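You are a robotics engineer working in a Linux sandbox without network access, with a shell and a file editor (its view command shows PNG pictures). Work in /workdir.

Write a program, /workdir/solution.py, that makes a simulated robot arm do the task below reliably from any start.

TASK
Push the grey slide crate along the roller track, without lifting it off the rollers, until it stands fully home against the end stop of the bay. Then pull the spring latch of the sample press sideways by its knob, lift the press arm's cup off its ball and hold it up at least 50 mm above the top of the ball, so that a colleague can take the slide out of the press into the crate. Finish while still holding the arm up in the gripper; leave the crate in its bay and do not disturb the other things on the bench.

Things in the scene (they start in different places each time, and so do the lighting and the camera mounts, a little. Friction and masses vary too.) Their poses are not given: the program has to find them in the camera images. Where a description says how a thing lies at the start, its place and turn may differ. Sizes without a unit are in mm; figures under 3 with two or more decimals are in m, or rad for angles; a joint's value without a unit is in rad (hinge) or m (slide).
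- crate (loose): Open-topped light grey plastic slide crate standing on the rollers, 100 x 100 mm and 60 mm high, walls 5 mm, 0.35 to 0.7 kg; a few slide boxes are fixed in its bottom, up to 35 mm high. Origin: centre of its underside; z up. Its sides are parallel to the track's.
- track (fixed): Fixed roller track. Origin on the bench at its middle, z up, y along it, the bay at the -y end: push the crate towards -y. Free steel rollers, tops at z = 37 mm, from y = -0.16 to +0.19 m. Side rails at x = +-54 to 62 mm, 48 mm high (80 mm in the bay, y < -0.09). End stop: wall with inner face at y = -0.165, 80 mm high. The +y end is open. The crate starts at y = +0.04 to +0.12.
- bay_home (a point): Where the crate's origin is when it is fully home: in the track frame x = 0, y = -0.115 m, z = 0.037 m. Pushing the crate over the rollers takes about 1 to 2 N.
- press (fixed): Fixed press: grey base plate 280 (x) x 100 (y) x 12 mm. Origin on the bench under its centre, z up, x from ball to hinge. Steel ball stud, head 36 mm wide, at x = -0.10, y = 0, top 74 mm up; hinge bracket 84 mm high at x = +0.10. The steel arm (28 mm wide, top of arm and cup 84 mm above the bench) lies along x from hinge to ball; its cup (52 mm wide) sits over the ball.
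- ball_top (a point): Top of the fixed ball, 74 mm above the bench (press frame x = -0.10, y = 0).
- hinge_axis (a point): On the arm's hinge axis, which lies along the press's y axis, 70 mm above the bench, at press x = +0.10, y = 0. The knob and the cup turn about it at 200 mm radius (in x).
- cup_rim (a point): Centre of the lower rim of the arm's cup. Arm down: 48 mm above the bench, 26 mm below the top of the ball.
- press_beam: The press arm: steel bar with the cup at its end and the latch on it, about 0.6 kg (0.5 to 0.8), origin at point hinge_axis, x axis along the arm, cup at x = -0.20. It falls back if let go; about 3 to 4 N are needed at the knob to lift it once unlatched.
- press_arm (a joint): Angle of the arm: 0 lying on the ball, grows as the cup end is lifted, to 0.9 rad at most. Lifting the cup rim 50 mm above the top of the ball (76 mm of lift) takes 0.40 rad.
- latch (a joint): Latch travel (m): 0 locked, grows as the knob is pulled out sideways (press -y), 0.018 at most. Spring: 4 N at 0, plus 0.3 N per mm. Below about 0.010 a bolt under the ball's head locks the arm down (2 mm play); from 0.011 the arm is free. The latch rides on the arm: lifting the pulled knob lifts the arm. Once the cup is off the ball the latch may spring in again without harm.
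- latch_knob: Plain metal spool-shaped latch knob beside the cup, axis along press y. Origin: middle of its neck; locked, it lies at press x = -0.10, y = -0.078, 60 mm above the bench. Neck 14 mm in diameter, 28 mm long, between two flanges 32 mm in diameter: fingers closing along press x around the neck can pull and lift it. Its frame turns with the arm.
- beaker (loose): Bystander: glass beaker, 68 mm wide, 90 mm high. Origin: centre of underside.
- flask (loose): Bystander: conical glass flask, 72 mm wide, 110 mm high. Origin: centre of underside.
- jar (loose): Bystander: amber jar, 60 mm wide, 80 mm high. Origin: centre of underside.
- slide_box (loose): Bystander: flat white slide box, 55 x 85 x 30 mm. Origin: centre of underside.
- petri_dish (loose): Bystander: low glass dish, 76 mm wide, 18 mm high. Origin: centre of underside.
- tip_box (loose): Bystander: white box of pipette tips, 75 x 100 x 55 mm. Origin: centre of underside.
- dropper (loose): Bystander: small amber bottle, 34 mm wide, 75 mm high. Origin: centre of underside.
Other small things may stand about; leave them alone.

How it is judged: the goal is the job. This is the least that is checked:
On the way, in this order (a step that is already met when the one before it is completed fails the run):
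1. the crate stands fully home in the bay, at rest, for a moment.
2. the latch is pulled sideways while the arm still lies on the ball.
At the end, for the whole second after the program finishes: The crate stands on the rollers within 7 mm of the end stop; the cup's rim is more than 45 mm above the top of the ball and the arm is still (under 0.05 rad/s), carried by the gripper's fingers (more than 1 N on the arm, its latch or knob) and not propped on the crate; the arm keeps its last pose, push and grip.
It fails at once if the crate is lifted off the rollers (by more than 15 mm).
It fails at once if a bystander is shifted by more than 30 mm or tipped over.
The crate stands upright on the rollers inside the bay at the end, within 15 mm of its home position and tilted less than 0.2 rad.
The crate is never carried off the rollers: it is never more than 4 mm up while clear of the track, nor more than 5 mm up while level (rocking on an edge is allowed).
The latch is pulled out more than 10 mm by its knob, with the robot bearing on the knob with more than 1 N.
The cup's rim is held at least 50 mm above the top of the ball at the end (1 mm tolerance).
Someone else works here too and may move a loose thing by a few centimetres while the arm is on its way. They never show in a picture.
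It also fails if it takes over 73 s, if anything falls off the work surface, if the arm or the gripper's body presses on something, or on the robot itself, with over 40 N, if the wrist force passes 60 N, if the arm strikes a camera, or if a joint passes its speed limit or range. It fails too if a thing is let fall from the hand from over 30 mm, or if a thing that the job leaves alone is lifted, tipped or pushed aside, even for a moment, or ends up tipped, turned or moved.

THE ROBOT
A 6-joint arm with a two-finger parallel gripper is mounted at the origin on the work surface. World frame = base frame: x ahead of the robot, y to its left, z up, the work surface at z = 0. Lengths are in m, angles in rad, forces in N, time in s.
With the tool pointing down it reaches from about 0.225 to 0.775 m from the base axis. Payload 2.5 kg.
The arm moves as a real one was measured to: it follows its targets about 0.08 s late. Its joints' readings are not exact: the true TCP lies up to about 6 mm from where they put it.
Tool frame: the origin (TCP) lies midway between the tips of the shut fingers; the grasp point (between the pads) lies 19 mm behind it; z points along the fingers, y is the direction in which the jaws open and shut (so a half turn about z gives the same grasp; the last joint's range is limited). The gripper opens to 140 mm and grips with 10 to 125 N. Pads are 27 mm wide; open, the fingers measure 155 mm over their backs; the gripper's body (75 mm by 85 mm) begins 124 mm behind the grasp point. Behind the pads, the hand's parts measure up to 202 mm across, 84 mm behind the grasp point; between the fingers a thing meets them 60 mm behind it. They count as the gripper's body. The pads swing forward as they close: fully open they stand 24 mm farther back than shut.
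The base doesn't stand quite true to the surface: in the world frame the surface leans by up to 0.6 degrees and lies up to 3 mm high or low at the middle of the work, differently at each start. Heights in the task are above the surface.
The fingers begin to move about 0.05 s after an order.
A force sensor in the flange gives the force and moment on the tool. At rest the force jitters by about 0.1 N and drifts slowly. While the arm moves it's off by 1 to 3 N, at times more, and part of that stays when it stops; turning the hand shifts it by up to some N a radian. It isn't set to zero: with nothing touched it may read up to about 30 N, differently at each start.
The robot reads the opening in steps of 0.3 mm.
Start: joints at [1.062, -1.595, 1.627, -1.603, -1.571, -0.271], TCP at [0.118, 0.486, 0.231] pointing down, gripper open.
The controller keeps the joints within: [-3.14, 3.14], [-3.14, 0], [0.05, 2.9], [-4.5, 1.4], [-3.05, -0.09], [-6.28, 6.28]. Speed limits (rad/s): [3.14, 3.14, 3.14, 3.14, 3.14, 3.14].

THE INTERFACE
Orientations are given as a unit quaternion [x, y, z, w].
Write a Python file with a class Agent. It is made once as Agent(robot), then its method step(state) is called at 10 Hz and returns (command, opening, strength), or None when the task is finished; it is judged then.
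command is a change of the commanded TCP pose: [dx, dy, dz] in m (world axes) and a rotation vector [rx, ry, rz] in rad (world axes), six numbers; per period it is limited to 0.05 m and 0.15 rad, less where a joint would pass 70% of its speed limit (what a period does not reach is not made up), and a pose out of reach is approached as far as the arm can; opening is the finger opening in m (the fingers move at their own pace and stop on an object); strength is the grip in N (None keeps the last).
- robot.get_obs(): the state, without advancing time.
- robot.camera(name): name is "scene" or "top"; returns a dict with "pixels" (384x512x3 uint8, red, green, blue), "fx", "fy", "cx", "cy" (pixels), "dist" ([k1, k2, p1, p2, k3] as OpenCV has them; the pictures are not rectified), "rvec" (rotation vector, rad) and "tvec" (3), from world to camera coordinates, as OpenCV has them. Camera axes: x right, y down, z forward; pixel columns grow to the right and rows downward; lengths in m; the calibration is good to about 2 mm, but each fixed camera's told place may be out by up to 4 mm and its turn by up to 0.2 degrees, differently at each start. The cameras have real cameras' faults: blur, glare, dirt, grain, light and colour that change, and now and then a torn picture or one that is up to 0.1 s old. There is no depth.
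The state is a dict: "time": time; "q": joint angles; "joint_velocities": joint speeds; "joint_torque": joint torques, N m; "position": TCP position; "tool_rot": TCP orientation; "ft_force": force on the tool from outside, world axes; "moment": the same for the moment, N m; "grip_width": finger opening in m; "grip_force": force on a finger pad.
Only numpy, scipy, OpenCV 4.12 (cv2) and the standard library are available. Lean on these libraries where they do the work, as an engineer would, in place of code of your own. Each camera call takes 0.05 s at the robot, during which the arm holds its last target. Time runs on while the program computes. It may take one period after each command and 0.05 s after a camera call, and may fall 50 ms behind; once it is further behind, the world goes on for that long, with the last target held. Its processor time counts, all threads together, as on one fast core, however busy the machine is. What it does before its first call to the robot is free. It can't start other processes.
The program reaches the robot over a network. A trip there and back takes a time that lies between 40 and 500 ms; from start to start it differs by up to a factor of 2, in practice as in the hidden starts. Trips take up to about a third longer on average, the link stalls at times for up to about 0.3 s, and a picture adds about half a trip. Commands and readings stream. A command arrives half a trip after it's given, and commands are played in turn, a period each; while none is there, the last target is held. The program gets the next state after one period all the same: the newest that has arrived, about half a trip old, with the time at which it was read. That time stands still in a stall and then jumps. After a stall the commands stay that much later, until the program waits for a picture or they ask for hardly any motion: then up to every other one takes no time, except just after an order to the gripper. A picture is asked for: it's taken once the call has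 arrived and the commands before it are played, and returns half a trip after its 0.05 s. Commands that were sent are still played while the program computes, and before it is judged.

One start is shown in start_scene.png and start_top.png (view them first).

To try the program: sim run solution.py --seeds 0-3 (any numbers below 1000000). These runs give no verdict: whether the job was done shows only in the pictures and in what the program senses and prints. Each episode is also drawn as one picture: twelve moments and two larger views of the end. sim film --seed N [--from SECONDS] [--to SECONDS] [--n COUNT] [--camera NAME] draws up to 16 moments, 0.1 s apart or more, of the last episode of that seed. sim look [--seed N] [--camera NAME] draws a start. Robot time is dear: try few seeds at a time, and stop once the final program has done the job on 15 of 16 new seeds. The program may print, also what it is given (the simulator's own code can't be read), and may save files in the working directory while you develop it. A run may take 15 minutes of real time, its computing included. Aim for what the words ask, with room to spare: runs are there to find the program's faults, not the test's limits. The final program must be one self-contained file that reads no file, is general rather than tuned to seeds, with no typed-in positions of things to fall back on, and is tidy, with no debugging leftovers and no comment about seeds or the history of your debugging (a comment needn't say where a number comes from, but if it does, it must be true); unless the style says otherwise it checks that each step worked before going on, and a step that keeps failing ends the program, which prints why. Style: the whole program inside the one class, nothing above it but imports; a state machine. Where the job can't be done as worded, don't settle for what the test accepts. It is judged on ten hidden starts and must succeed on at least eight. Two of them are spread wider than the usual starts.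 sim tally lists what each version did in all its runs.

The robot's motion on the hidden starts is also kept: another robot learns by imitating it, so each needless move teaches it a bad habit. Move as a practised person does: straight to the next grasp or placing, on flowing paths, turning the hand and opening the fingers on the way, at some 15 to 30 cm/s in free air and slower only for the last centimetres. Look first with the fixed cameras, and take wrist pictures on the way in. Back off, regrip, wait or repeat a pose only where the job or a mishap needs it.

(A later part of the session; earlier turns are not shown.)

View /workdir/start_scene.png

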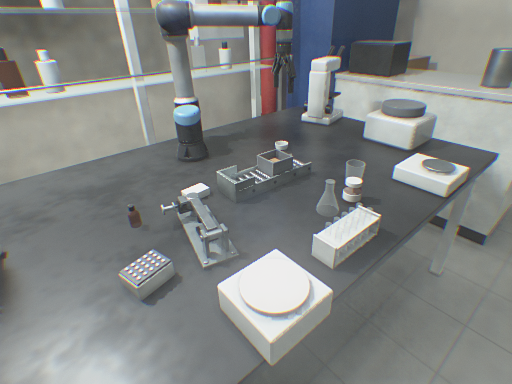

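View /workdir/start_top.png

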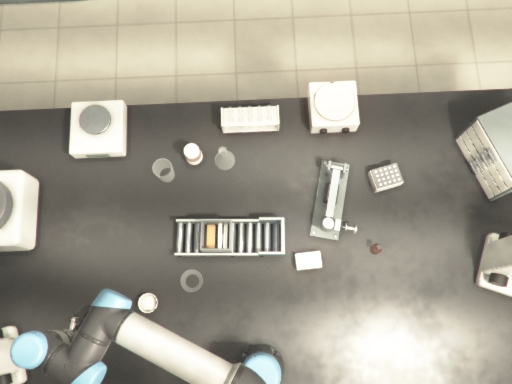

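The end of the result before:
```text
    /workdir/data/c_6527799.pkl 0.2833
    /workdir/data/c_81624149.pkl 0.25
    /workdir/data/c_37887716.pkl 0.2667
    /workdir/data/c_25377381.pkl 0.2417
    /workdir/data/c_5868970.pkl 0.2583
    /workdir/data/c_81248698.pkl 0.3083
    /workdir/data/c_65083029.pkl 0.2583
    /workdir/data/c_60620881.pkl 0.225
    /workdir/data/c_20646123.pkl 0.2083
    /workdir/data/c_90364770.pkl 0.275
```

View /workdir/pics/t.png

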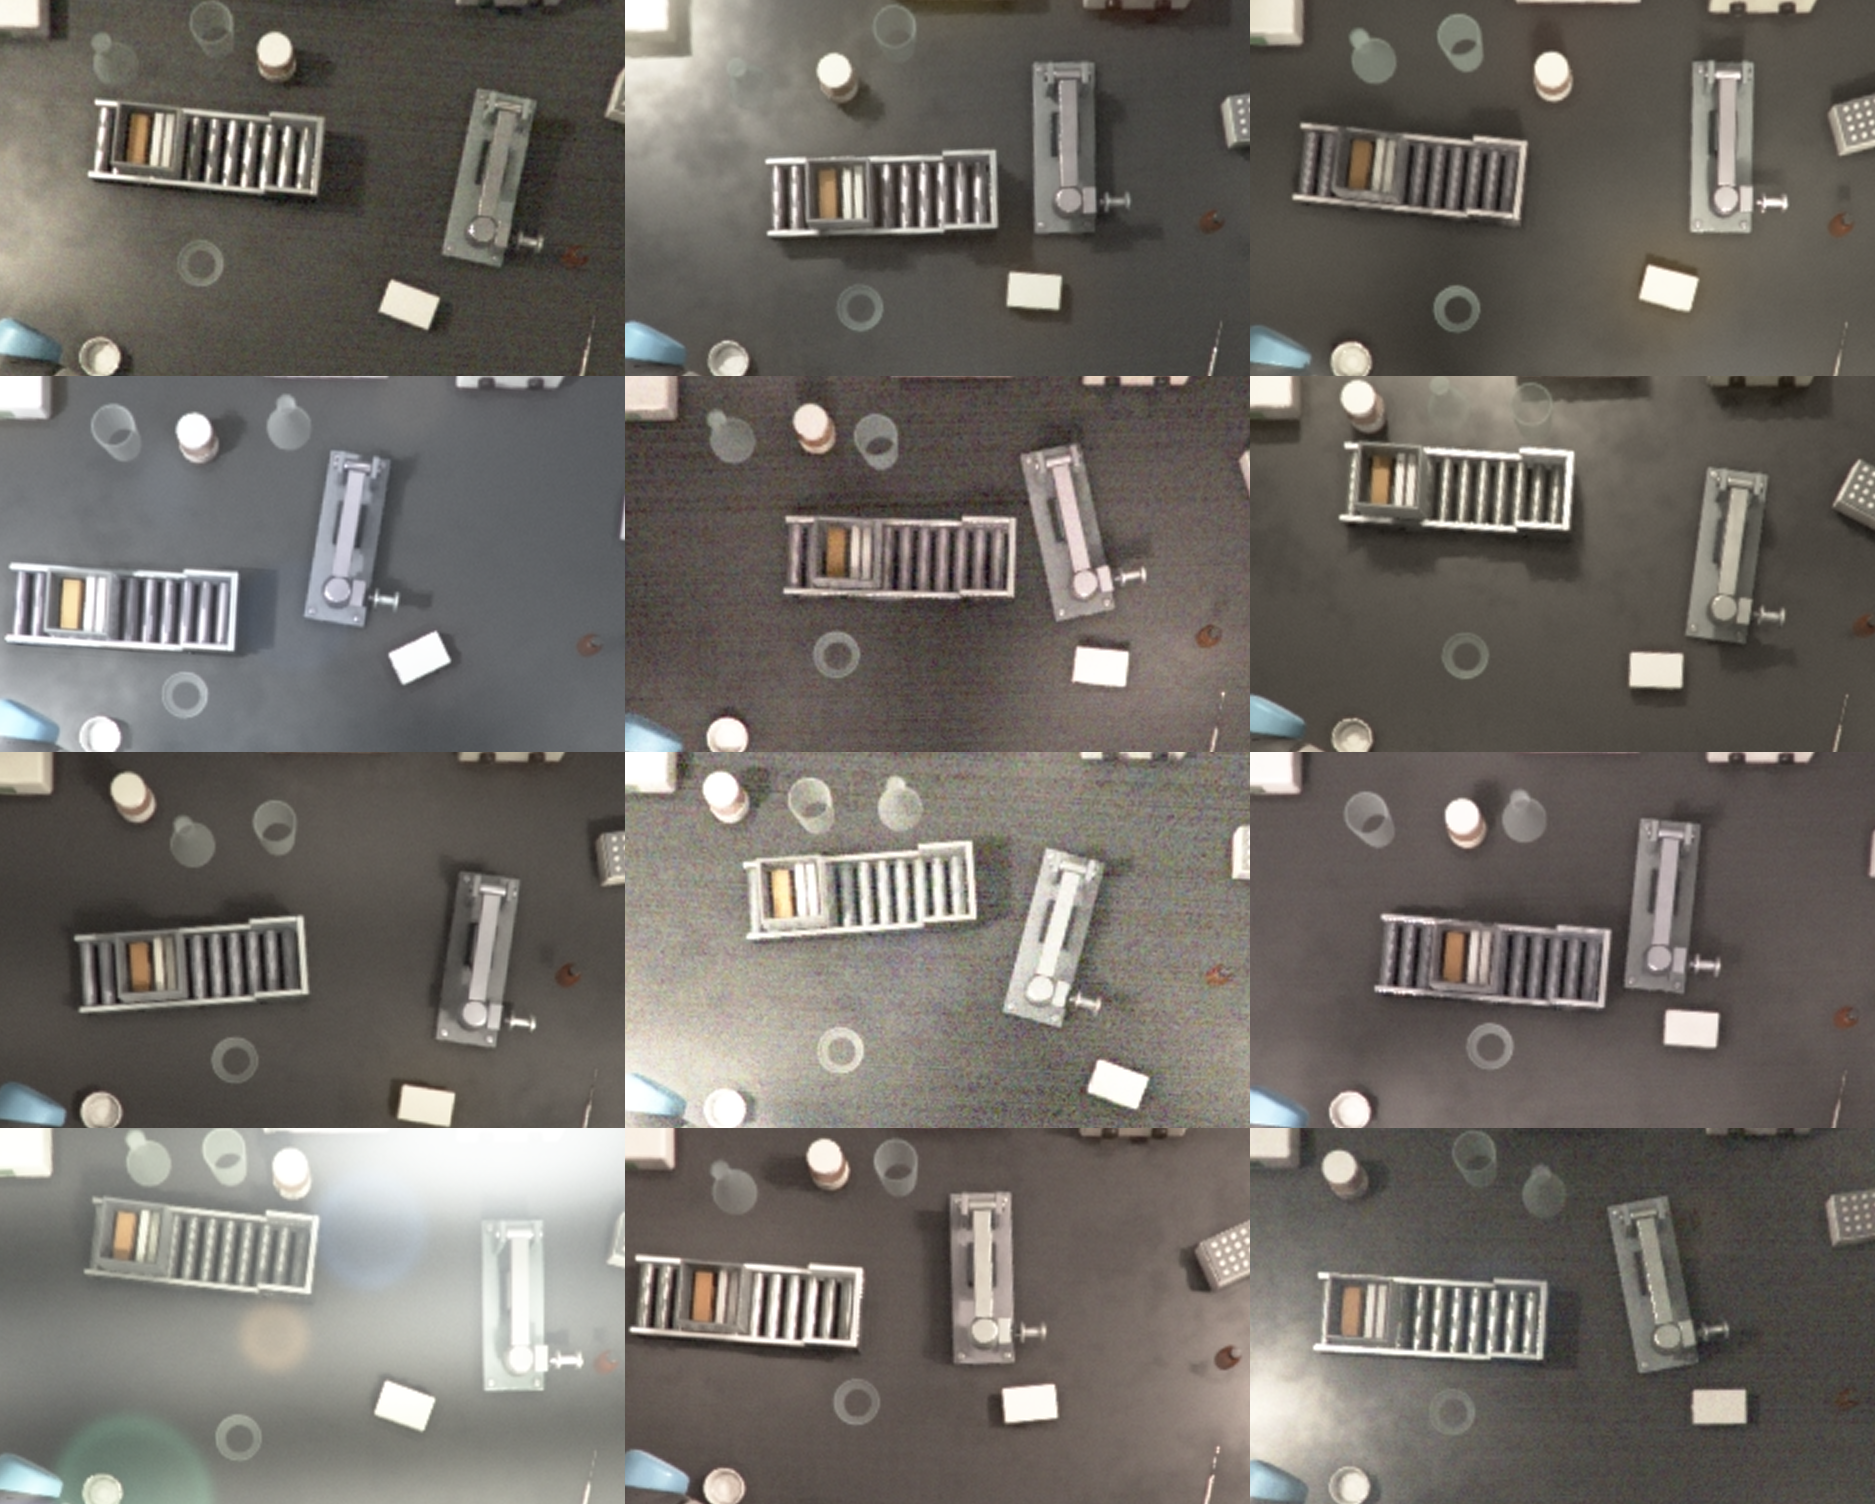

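```bash
cd /workdir; cat > vis.py <<'E'
import cv2, numpy as np
from scipy.optimize import minimize
from scipy.ndimage import map_coordinates
class V:
    @staticmethod
    def turn(yaw):
        c,s=np.cos(yaw),np.sin(yaw)
        return np.array([[c,-s,0],[s,c,0],[0,0,1.]])
    @staticmethod
    def outline(corners,z,step=6):
        rows=[]
        for a,b in zip(corners[:-1],corners[1:]):
            a,b=np.array(a,float),np.array(b,float)
            L=np.linalg.norm(b-a); n=max(1,round(L/step)); d=(b-a)/L
            for t in (np.arange(n)+.5)/n:
                rows.append([*(a+t*(b-a))/1000,z/1000,-d[1],d[0],0])
        return np.array(rows)
    def rect(s,x0,x1,y0,y1,z,step=6):
        return s.outline([(x0,y0),(x1,y0),(x1,y1),(x0,y1),(x0,y0)],z,step)
    def __init__(s):
        s.track=np.vstack([s.outline([(62,-90),(62,190),(54,190),(54,-90)],48),s.outline([(-54,-90),(-54,190),(-62,190),(-62,-90)],48),
          s.outline([(-62,-173),(62,-173),(62,-90),(54,-90),(54,-165),(-54,-165),(-54,-90),(-62,-90),(-62,-173)],80,3)])
        a=np.radians(np.arange(40,241,20))
        s.press=np.vstack([s.rect(-140,140,-50,50,12),s.outline([(-74,-14),(80,-14)],84),s.outline([(80,14),(-74,14)],84),
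          s.outline(np.c_[-100+26*np.cos(a),26*np.sin(a)],84,4),
          s.outline([(-107,-68),(-107,-88)],60,3),s.outline([(-93,-88),(-93,-68)],60,3),s.outline([(-114,-97),(-86,-97)],60,3)])
    @staticmethod
    def project(c,P):
        p=P@cv2.Rodrigues(np.asarray(c['rvec'],float))[0].T+c['tvec']
        x,y=p[...,0]/p[...,2],p[...,1]/p[...,2]
        k1,k2,p1,p2,k3=c['dist'];r=x*x+y*y;g=1+r*(k1+r*(k2+r*k3))
        return np.stack([c['fx']*(x*g+2*p1*x*y+p2*(r+2*x*x))+c['cx'],c['fy']*(y*g+p1*(r+2*y*y)+2*p2*x*y)+c['cy']],-1)
    def grey(s,c):
        return cv2.GaussianBlur(cv2.cvtColor(c['pixels'],cv2.COLOR_RGB2GRAY).astype('f4'),(0,0),.6)
    def contrast(s,c,g,m,pose,h=.003):
        R=s.turn(pose[2]);P=m[:,:3]@R.T+[pose[0],pose[1],0];N=m[:,3:]@R.T*h
        uv=s.project(c,np.stack([P+N,P-N]))
        v=map_coordinates(g,[uv[...,1],uv[...,0]],order=1,mode='nearest')
        return v[0]-v[1]
    def find(s,c,m):
        g=s.grey(c);cell=.005;half=42
        X,Y=np.meshgrid(np.arange(0,1.05,cell),np.arange(-.75,.75,cell),indexing='ij')
        L={}
        for z in np.unique(m[:,2]):
            im=cv2.remap(g,s.project(c,np.stack([X,Y,0*X+z],-1)).astype('f4'),None,cv2.INTER_LINEAR,borderMode=cv2.BORDER_REPLICATE)
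            G=np.dstack([cv2.Sobel(im,-1,0,1),cv2.Sobel(im,-1,1,0)])/4
            L[z]=G/(np.linalg.norm(G,axis=2,keepdims=True)+15)
        C=[]
        for yaw in np.radians(np.arange(-45,46,3)):
            R=s.turn(yaw);S=0
            for z,G in L.items():
                e=m[m[:,2]==z];ij=np.rint(e[:,:3]@R.T/cell).astype(int)+half
                K=np.zeros((2*half+1,2*half+1,2),'f4');np.add.at(K,(ij[:,0],ij[:,1]),(e[:,3:]@R.T)[:,:2])
                S=S+cv2.matchTemplate(G,K,cv2.TM_CCORR)
            _,v,_,(j,i)=cv2.minMaxLoc(S);C.append((v/len(m),X[i+half,0],Y[0,j+half],yaw))
        C.sort(reverse=True);F=[]
        for k in C[:3]:
            x=np.array(k[1:])
            F.append(minimize(lambda p:-np.tanh(s.contrast(c,g,m,p)/50).mean(),x,method='Nelder-Mead',options=dict(initial_simplex=np.vstack([x,x+np.diag([.003,.003,.02])]),xatol=1e-4,fatol=1e-4)))
        b=min(F,key=lambda f:f.fun)
        return b.x,-b.fun,C[0][0],np.median([k[0] for k in C]),(s.contrast(c,g,m,b.x)>5).mean()
if __name__=='__main__':
    import pickle,time
    cv2.setNumThreads(1)
    v=V();out={};A={}
    np.set_printoptions(precision=4,suppress=True)
    for i in range(14):
        d=pickle.load(open(f'data/s{i}.pkl','rb'));c=d['top'][0]
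        for n,m in(('track',v.track),('press',v.press)):
            t=time.process_time();r=v.find(c,m);print(i,n,r[0],np.array(r[1:]),round(time.process_time()-t,2));out[i,n]=r[0]
            for z in ((.048,.08) if n=='track' else (.012,.06,.084)):
                a,b=np.meshgrid(np.arange(-.13,.13,.0005),np.arange(-.22,.22,.0005),indexing='ij')
                P=np.stack([a,b,0*a+z] if n=='track' else [b,a,0*a+z],-1)@v.turn(r[0][2]).T+[*r[0][:2],0]
                A.setdefault((n,z),[]).append(cv2.remap(c['pixels'][:,:,::-1].copy(),v.project(c,P).astype('f4'),None,cv2.INTER_CUBIC))
    pickle.dump(out,open('data/poses.pkl','wb'))
    I=[]
    for (n,z),a in A.items():
        im=np.mean(a,0).astype('u1');m=getattr(v,n)
        for p in m[m[:,2]==z]:
            a,b=(p[0],p[1]) if n=='track' else (p[1],p[0])
            cv2.circle(im,(round((b+.22)*2000),round((a+.13)*2000)),1,(0,0,255),-1)
        I.append(im)
    I.append(0*im)
    cv2.imwrite('pics/t.png',np.vstack([np.hstack(I[i:i+2]) for i in(0,2,4)]))
E
python3 vis.py
```

View /workdir/pics/t.png

```text
0 track [ 0.6301  0.085  -0.1227] [0.7534 0.6497 0.0968 0.9578] 0.26
0 press [ 0.5342 -0.1608 -0.2982] [0.6806 0.7045 0.2062 0.9462] 0.35
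1 track [0.599  0.2692 0.1066] [0.7398 0.6732 0.1083 0.9288] 0.24
1 press [ 0.5357 -0.2042  0.0351] [0.6621 0.7241 0.1809 0.9417] 0.35
2 track [ 0.5647  0.1816 -0.1068] [0.7721 0.6803 0.1073 0.9631] 0.24
2 press [ 0.5284 -0.2694 -0.2022] [0.6361 0.6984 0.1937 0.9552] 0.34
3 track [0.4917 0.1008 0.0158] [0.8269 0.5116 0.1073 0.9789] 0.24
3 press [ 0.5779 -0.1867  0.0165] [0.6521 0.694  0.2225 0.9821] 0.34
4 track [ 0.5257  0.2555 -0.1038] [0.818  0.7442 0.1222 0.9736] 0.24
4 press [ 0.5782 -0.2401 -0.0032] [0.7136 0.7354 0.2006 0.9641] 0.34
5 track [ 0.4302  0.3151 -0.0549] [0.8485 0.7652 0.1042 0.971 ] 0.24
5 press [ 0.5545 -0.0358 -0.1623] [0.6273 0.6779 0.1991 0.9372] 0.34
6 track [ 0.5116  0.0718 -0.0282] [0.8615 0.5843 0.1282 0.9894] 0.23
6 press [ 0.5621 -0.1929  0.2272] [0.7257 0.7148 0.191  0.9641] 0.33
7 track [ 0.6242  0.1802 -0.0739] [0.8108 0.6264 0.1228 0.9472] 0.23
7 press [ 0.5261 -0.2489 -0.1202] [0.6685 0.7311 0.2018 0.9596] 0.34
8 track [0.4606 0.2047 0.0688] [0.8464 0.7098 0.1045 0.9894] 0.23
8 press [ 0.4788 -0.2508 -0.1372] [0.6505 0.7109 0.1933 0.991 ] 0.33
9 track [0.5798 0.1365 0.0605] [0.78   0.6852 0.117  0.9604] 0.23
9 press [ 0.5152 -0.1696 -0.2612] [0.7503 0.7621 0.2367 0.9596] 0.34
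10 track [ 0.465   0.1227 -0.0847] [0.8106 0.6169 0.0945 0.9657] 0.23
10 press [ 0.5666 -0.1425 -0.0955] [0.6769 0.7042 0.1961 0.9417] 0.33
11 track [ 0.6113  0.1891 -0.1139] [0.7339 0.6848 0.1058 0.9894] 0.23
11 press [ 0.528  -0.3087  0.017 ] [0.5286 0.6505 0.1746 0.991 ] 0.34
12 track [ 0.5237  0.3168 -0.0816] [0.8516 0.6328 0.1203 0.9894] 0.24
12 press [ 0.5737 -0.0519  0.0214] [0.7573 0.7351 0.2142 0.9776] 0.35
13 track [ 0.4995  0.2221 -0.0605] [0.8402 0.7138 0.1094 0.9815] 0.23
13 press [ 0.5612 -0.1271  0.1987] [0.6127 0.6797 0.2341 0.9596] 0.33
```

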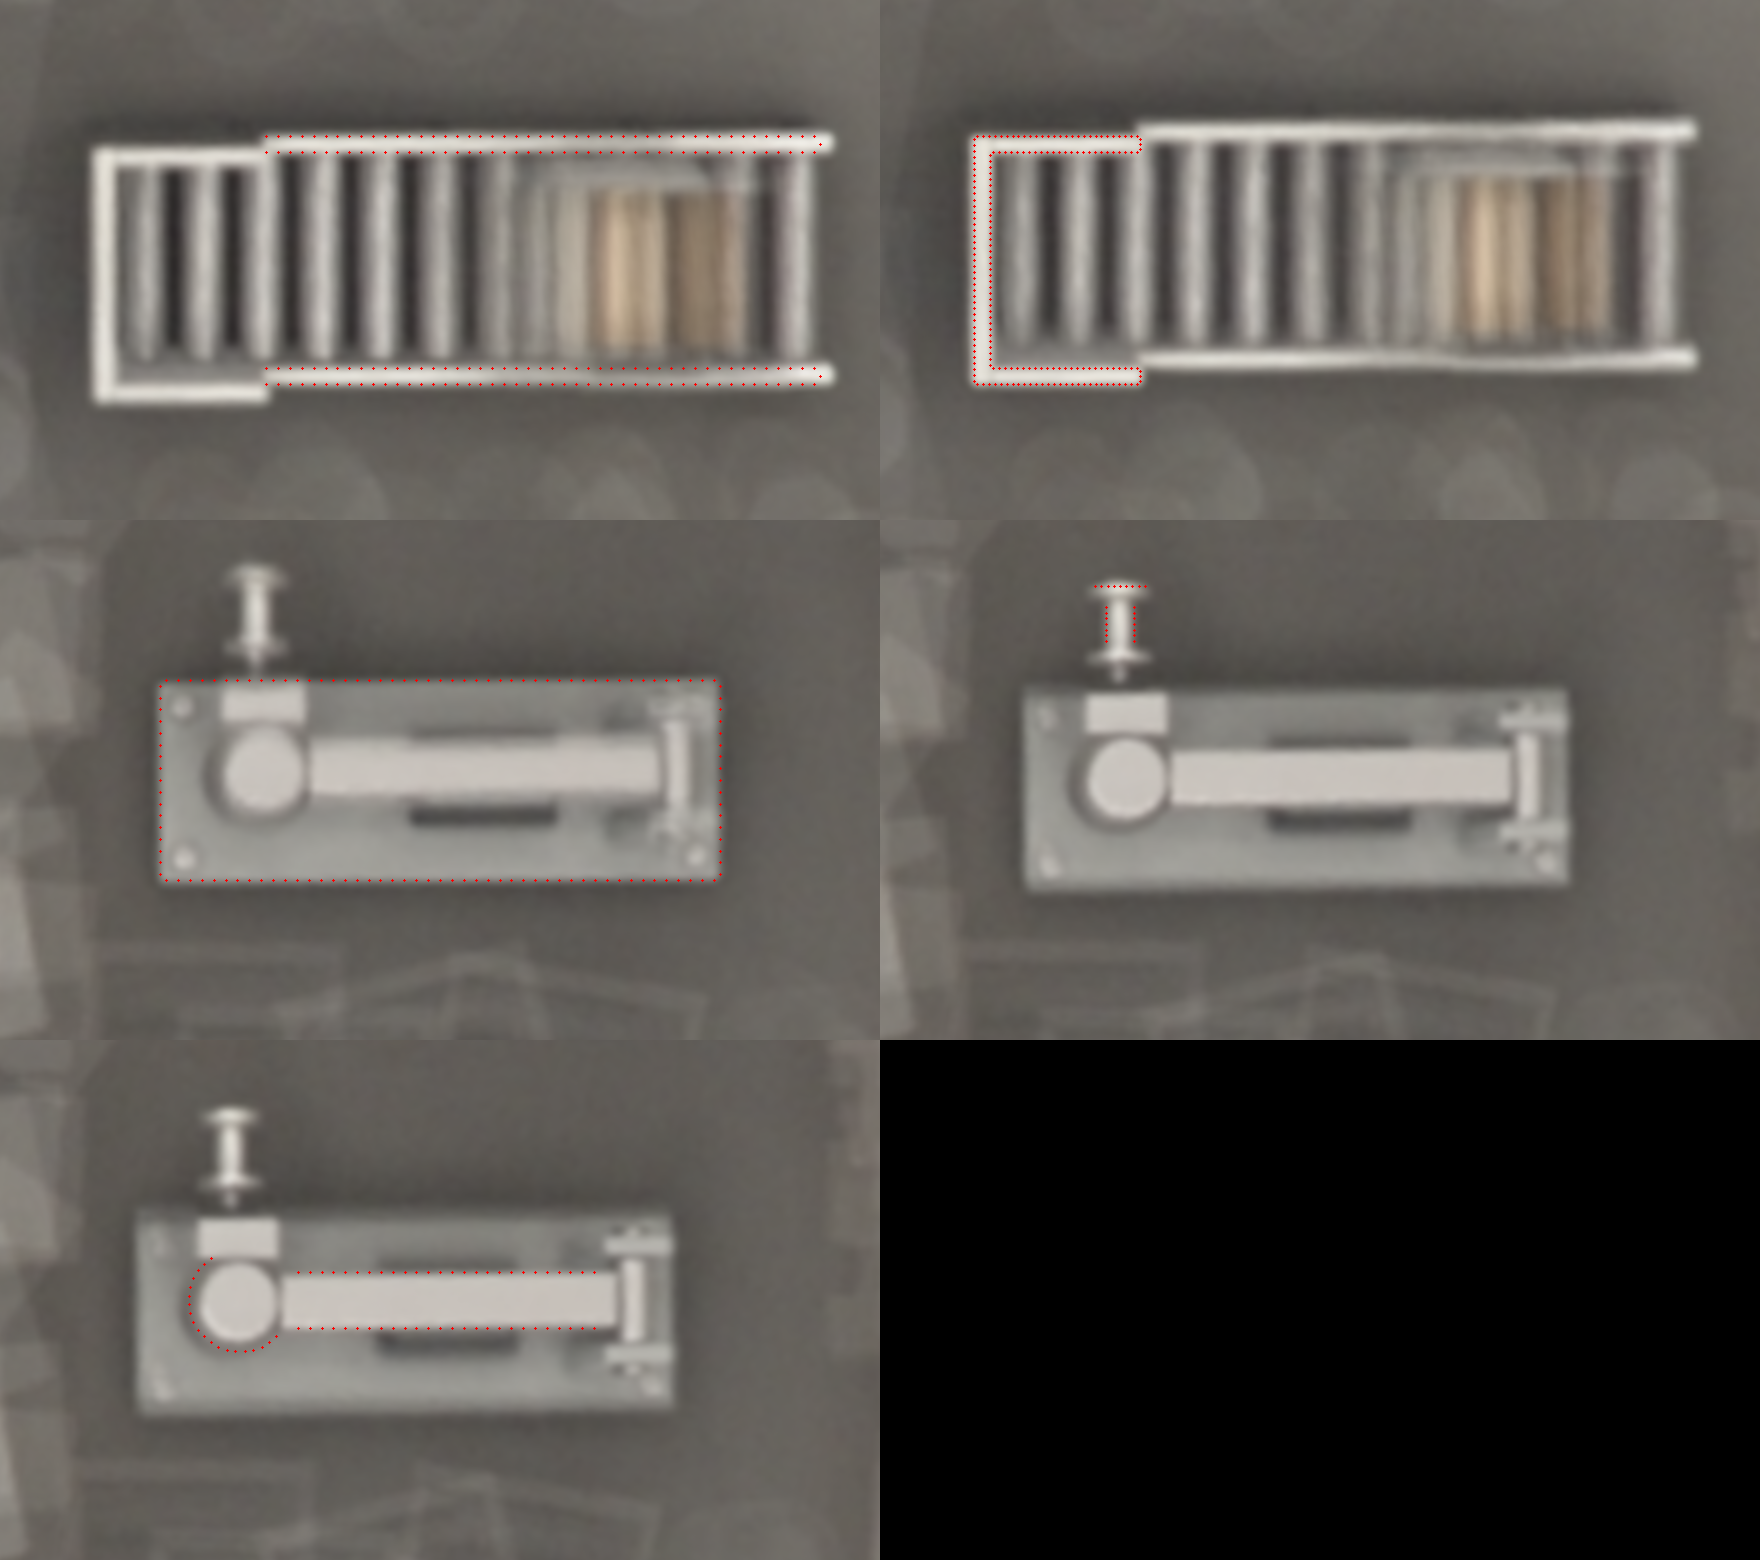

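```bash
cd /workdir; sed -i 's/,190)/,195)/g; s/-173/-175/g; s/26\*np/20*np/g; s/np.arange(40,241,20)/np.arange(30,231,20)/; s/s.outline(\[(-114,-97),(-86,-97)\],60,3)/s.outline([(-114,-97),(-86,-97)],60,3),s.outline([(-120,-24),(-120,-42),(-80,-42),(-80,-24)],84,4)/' vis.py; python3 vis.py | head -8
cat > v2.py <<'E'
from vis import *
import pickle
np.set_printoptions(precision=4,suppress=True)
v=V();P=pickle.load(open('data/poses.pkl','rb'))
inner=v.rect(-45,45,-45,45,97,4);inner[:,3:]*=-1
crate=np.vstack([v.rect(-50,50,-50,50,97,4),inner]);I=[]
for i in range(14):
    d=pickle.load(open(f'data/s{i}.pkl','rb'))
    for n in('top','scene'):
        c=d[n][0];g=v.grey(c);o={}
        for k in('track','press'):
            x=P[i,k];m=getattr(v,k)
            f=lambda p:-np.tanh(v.contrast(c,g,m,x+[*p,0])/50).mean()
            G=[(a,b) for a in np.arange(-.016,.0161,.002) for b in np.arange(-.016,.0161,.002)]
            b=min(G,key=f);o[k]=(x+[*b,0],np.array(b),-f(b))
        t=o['track'][0];ys=np.arange(-.12,.2,.001)
        S=np.array([np.tanh(v.contrast(c,g,crate+[0,y,0,0,0,0],t)/25).mean() for y in ys]);y=ys[S.argmax()]
        print(i,n,o['track'][1],round(o['track'][2],2),o['press'][1],round(o['press'][2],2),'crate',round(y,3),S.max().round(2),S[abs(ys-y)>.008].max().round(2))
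        if n=='scene':
            im=cv2.resize(c['pixels'][:,:,::-1],None,fx=3,fy=3,interpolation=cv2.INTER_CUBIC)
            for m,p in((crate+[0,y,0,0,0,0],t),(v.track,t),(v.press,o['press'][0])):
                for u in v.project(c,m[::2,:3]@v.turn(p[2]).T+[*p[:2],0]): im[round(u[1]*3+1),round(u[0]*3+1)]=(0,0,255)
            I.append(im[380:820,450:1080])
cv2.imwrite('pics/t.png',np.vstack([np.hstack(I[i:i+3]) for i in range(0,12,3)]))
E
python3 v2.py
```

View /workdir/pics/t.png

```text
0 track [ 0.6301  0.0857 -0.1222] [0.7605 0.6558 0.1005 0.953 ] 0.24
0 press [ 0.5327 -0.1603 -0.2968] [0.7531 0.7469 0.1965 0.9917] 0.33
1 track [0.5989 0.2699 0.1068] [0.7463 0.6768 0.1091 0.9321] 0.23
1 press [ 0.5354 -0.2039  0.0298] [0.7381 0.7549 0.1748 1.    ] 0.33
2 track [ 0.5647  0.1827 -0.1066] [0.7864 0.6831 0.1073 0.9582] 0.23
2 press [ 0.5274 -0.2689 -0.2041] [0.6823 0.7093 0.2026 0.9917] 0.33
3 track [0.4917 0.1013 0.0158] [0.8329 0.5075 0.109  0.9791] 0.23
3 press [ 0.5771 -0.1865  0.0131] [0.7095 0.7211 0.216  0.9959] 0.33
0 top [0. 0.] 0.76 [0. 0.] 0.75 crate 0.127 0.43 0.37
0 scene [-0.016  0.006] 0.61 [-0.014  0.004] 0.55 crate 0.123 0.38 0.15
1 top [0. 0.] 0.75 [0. 0.] 0.74 crate 0.088 0.57 0.45
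1 scene [ 0.006 -0.01 ] 0.42 [ 0.006 -0.012] 0.33 crate 0.072 0.46 0.28
2 top [0. 0.] 0.79 [0. 0.] 0.68 crate 0.097 0.49 0.45
2 scene [-0.006  0.   ] 0.31 [-0.002  0.   ] 0.31 crate 0.104 0.13 0.09
3 top [0. 0.] 0.83 [0. 0.] 0.71 crate 0.074 0.69 0.54
3 scene [ 0.006 -0.002] 0.45 [0.004 0.   ] 0.32 crate 0.074 0.42 0.2
4 top [0. 0.] 0.82 [0. 0.] 0.79 crate 0.005 0.44 0.44
4 scene [-0.008  0.006] 0.25 [-0.004  0.006] 0.52 crate 0.075 0.18 0.07
5 top [0. 0.] 0.85 [0. 0.] 0.71 crate 0.084 0.59 0.52
5 scene [-0.002  0.   ] 0.46 [ 0.002 -0.004] 0.46 crate 0.075 0.15 0.09
6 top [0. 0.] 0.87 [0. 0.] 0.79 crate 0.122 0.7 0.45
6 scene [-0.002  0.006] 0.44 [0.    0.004] 0.54 crate 0.091 0.38 0.19
7 top [0. 0.] 0.82 [0. 0.] 0.74 crate 0.068 0.42 0.38
7 scene [-0.004  0.006] 0.37 [0.    0.002] 0.36 crate 0.118 0.24 0.12
8 top [0. 0.] 0.85 [0. 0.] 0.72 crate 0.069 0.59 0.49
8 scene [ 0.012 -0.008] 0.19 [ 0.008 -0.002] 0.52 crate 0.068 0.43 0.25
9 top [0. 0.] 0.79 [0. 0.] 0.81 crate 0.112 0.47 0.44
9 scene [-0.008  0.002] 0.68 [-0.006  0.   ] 0.62 crate 0.114 0.51 0.26
10 top [0. 0.] 0.82 [0. 0.] 0.75 crate 0.12 0.48 0.46
10 scene [-0.002  0.006] 0.52 [0.    0.006] 0.5 crate 0.054 0.31 0.16
11 top [0. 0.] 0.74 [0. 0.] 0.55 crate 0.142 0.27 0.25
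11 scene [ 0.008 -0.008] 0.37 [ 0.006 -0.002] 0.58 crate 0.111 0.42 0.17
12 top [0. 0.] 0.86 [0. 0.] 0.81 crate -0.025 0.54 0.48
12 scene [ 0.006 -0.01 ] 0.14 [ 0.004 -0.006] 0.4 crate 0.052 0.21 0.11
13 top [0. 0.] 0.85 [0. 0.] 0.67 crate 0.033 0.49 0.48
13 scene [-0.004 -0.002] 0.52 [-0.004 -0.002] 0.46 crate 0.117 0.31 0.12
```

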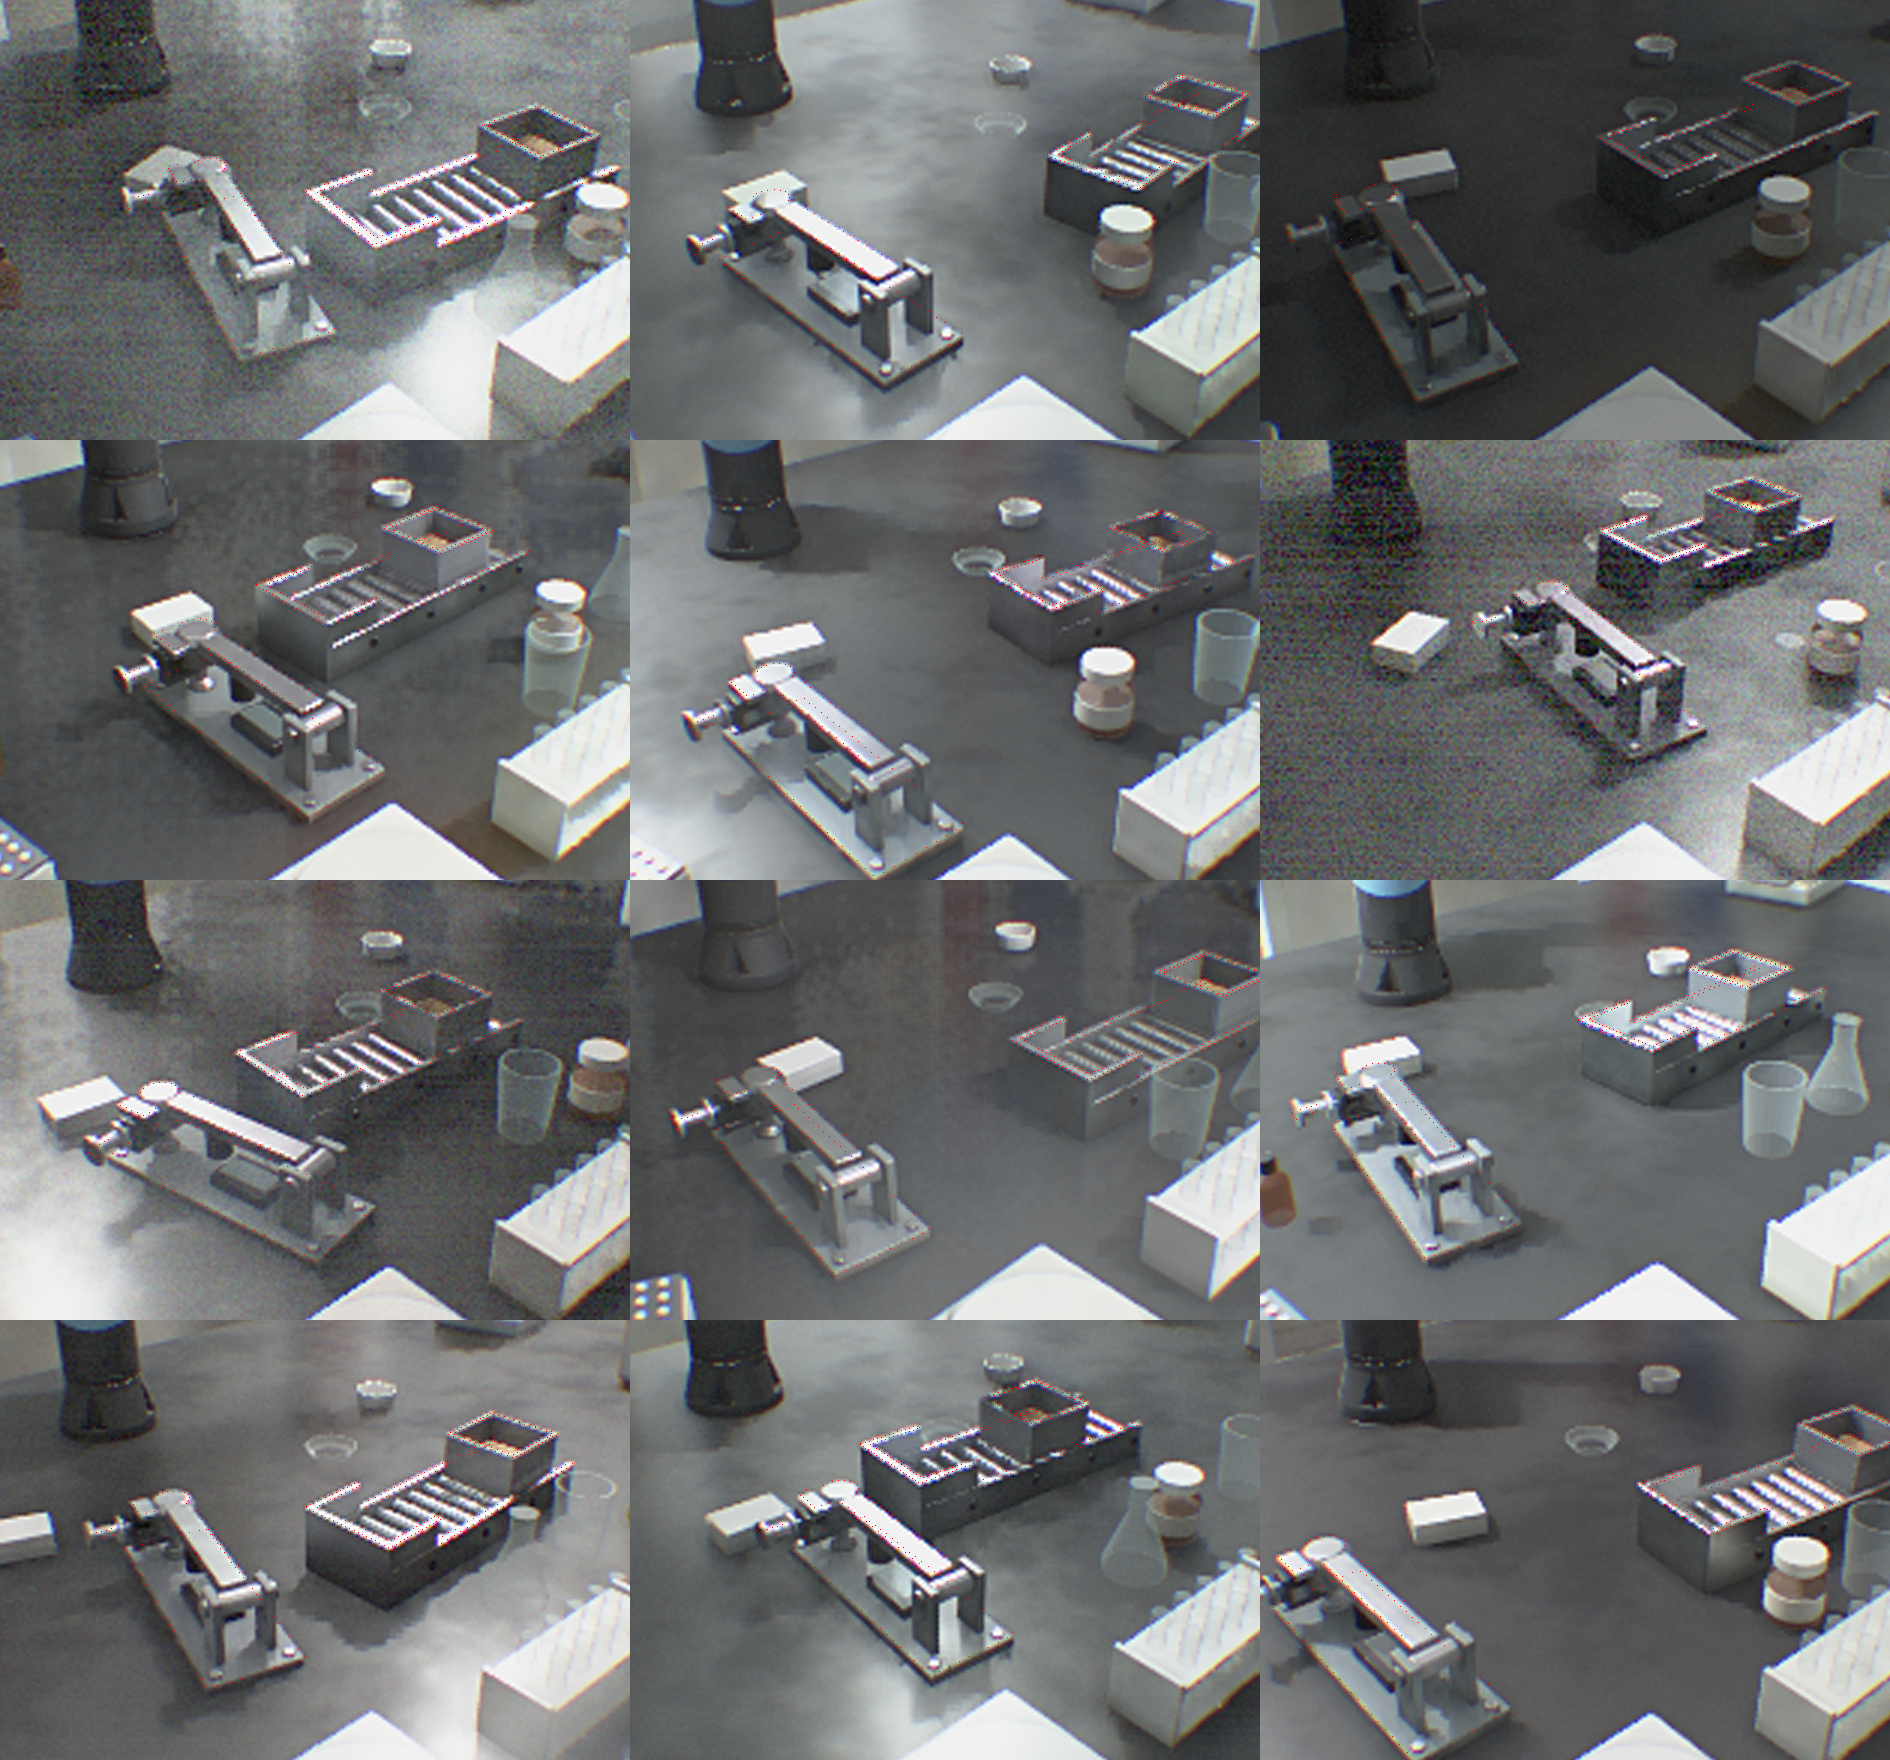

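```bash
cd /workdir; cat > v3.py <<'E'
from vis import *
import pickle
np.set_printoptions(precision=2,suppress=True,linewidth=200)
v=V();P=pickle.load(open('data/poses.pkl','rb'))
def inv(m): m=m.copy();m[:,3:]*=-1;return m
sq=lambda r:v.rect(-r,r,-r,r,97,4)
D=[]
for i in range(14):
    c=pickle.load(open(f'data/s{i}.pkl','rb'))['scene'][0];g=100*np.log(v.grey(c)+10)
    f=lambda p:-sum(np.tanh(v.contrast(c,g,getattr(v,k),P[i,k]+[*p,0])/30).mean() for k in('track','press'))
    b=min([(a,b) for a in np.arange(-.02,.0201,.002) for b in np.arange(-.02,.0201,.002)],key=f);D.append((c,g,P[i,'track']+[*b,0]));print(np.array(b)*1000,end='')
for name,m,h in(('a',np.vstack([sq(50),inv(sq(45))]),.003),('b',np.vstack([sq(52.5),inv(sq(42.5))]),.005),('c',inv(sq(42.5)),.005),('d',np.vstack([sq(52.5)[::2],inv(sq(42.5))]),.005)):
  for sc in(15,30):
    o=[]
    for c,g,t in D:
        ys=np.arange(-.12,.2,.002)
        S=np.array([max(np.tanh(v.contrast(c,g,m+[x,y,0,0,0,0],t,h)/sc).mean() for x in(-.006,-.003,0,.003,.006)) for y in ys]);y=ys[S.argmax()]
        o.append((y*1000,S.max(),S[abs(ys-y)>.014].max()))
    print('\n',name,sc);print(np.array(o).T)
E
python3 v3.py
```

```text
[-16.   6.][  6. -12.][-6. -0.][ 6. -0.][-6.  6.][-2. -4.][-2.  4.][-4.  4.][12. -4.][-8. -0.][-0.  6.][ 6. -6.][ 6. -8.][-4. -2.]
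 a 15
[[122.    74.   104.    72.    74.    80.    94.   120.    64.   116.    54.   110.    50.   118.  ]
 [  0.51   0.53   0.58   0.47   0.3    0.41   0.46   0.41   0.42   0.55   0.38   0.56   0.26   0.5 ]
 [  0.23   0.24   0.26   0.22   0.11   0.17   0.25   0.19   0.2    0.29   0.22   0.28   0.1    0.22]]

 a 30
[[122.    74.   104.    72.    74.    80.    94.   120.    64.   116.    54.   110.    50.   118.  ]
 [  0.4    0.35   0.37   0.32   0.18   0.26   0.3    0.25   0.27   0.39   0.27   0.39   0.16   0.31]
 [  0.19   0.17   0.18   0.16   0.07   0.11   0.16   0.13   0.12   0.21   0.15   0.21   0.07   0.13]]

 b 15
[[124.    74.   104.    74.    74.    80.    94.   122.    64.   116.    54.   108.    48.   118.  ]
 [  0.77   0.8    0.86   0.75   0.54   0.7    0.74   0.69   0.72   0.82   0.55   0.8    0.47   0.81]
 [  0.34   0.32   0.34   0.31   0.21   0.26   0.4    0.27   0.33   0.38   0.33   0.32   0.21   0.33]]

 b 30
[[124.    74.   104.    72.    74.    80.    94.   120.    64.   116.    54.   110.    50.   118.  ]
 [  0.64   0.61   0.68   0.57   0.38   0.53   0.54   0.5    0.53   0.67   0.46   0.66   0.33   0.61]
 [  0.3    0.24   0.3    0.26   0.14   0.21   0.3    0.25   0.23   0.33   0.27   0.3    0.14   0.23]]

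 c 15
[[122.    74.   106.    74.    74.    82.    92.   122.    64.   118.    50.   108.   150.   120.  ]
 [  0.89   0.91   0.82   0.59   0.65   0.82   0.79   0.54   0.54   0.82   0.7    0.61   0.34   0.76]
 [  0.54   0.45   0.48   0.45   0.31   0.34   0.43   0.33   0.34   0.55   0.45   0.43   0.23   0.4 ]]

 c 30
[[122.    74.   104.    72.    74.    80.    92.   122.    64.   116.    52.   108.   148.   118.  ]
 [  0.8    0.71   0.66   0.43   0.48   0.63   0.6    0.4    0.36   0.71   0.6    0.47   0.23   0.6 ]
 [  0.47   0.4    0.39   0.36   0.22   0.33   0.33   0.27   0.22   0.49   0.33   0.31   0.17   0.3 ]]

 d 15
[[124.    74.   104.    74.    74.    80.    94.   122.    64.   118.    54.   108.    48.   118.  ]
 [  0.8    0.84   0.85   0.7    0.57   0.74   0.75   0.64   0.67   0.82   0.59   0.75   0.39   0.79]
 [  0.39   0.35   0.37   0.35   0.24   0.3    0.41   0.26   0.3    0.41   0.33   0.36   0.21   0.34]]

 d 30
[[122.    74.   104.    72.    74.    80.    94.   120.    64.   116.    52.   110.    50.   118.  ]
 [  0.68   0.65   0.68   0.52   0.41   0.56   0.56   0.47   0.48   0.68   0.5    0.6    0.26   0.61]
 [  0.35   0.29   0.32   0.29   0.17   0.25   0.31   0.24   0.2    0.38   0.28   0.3    0.14   0.25]]
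```

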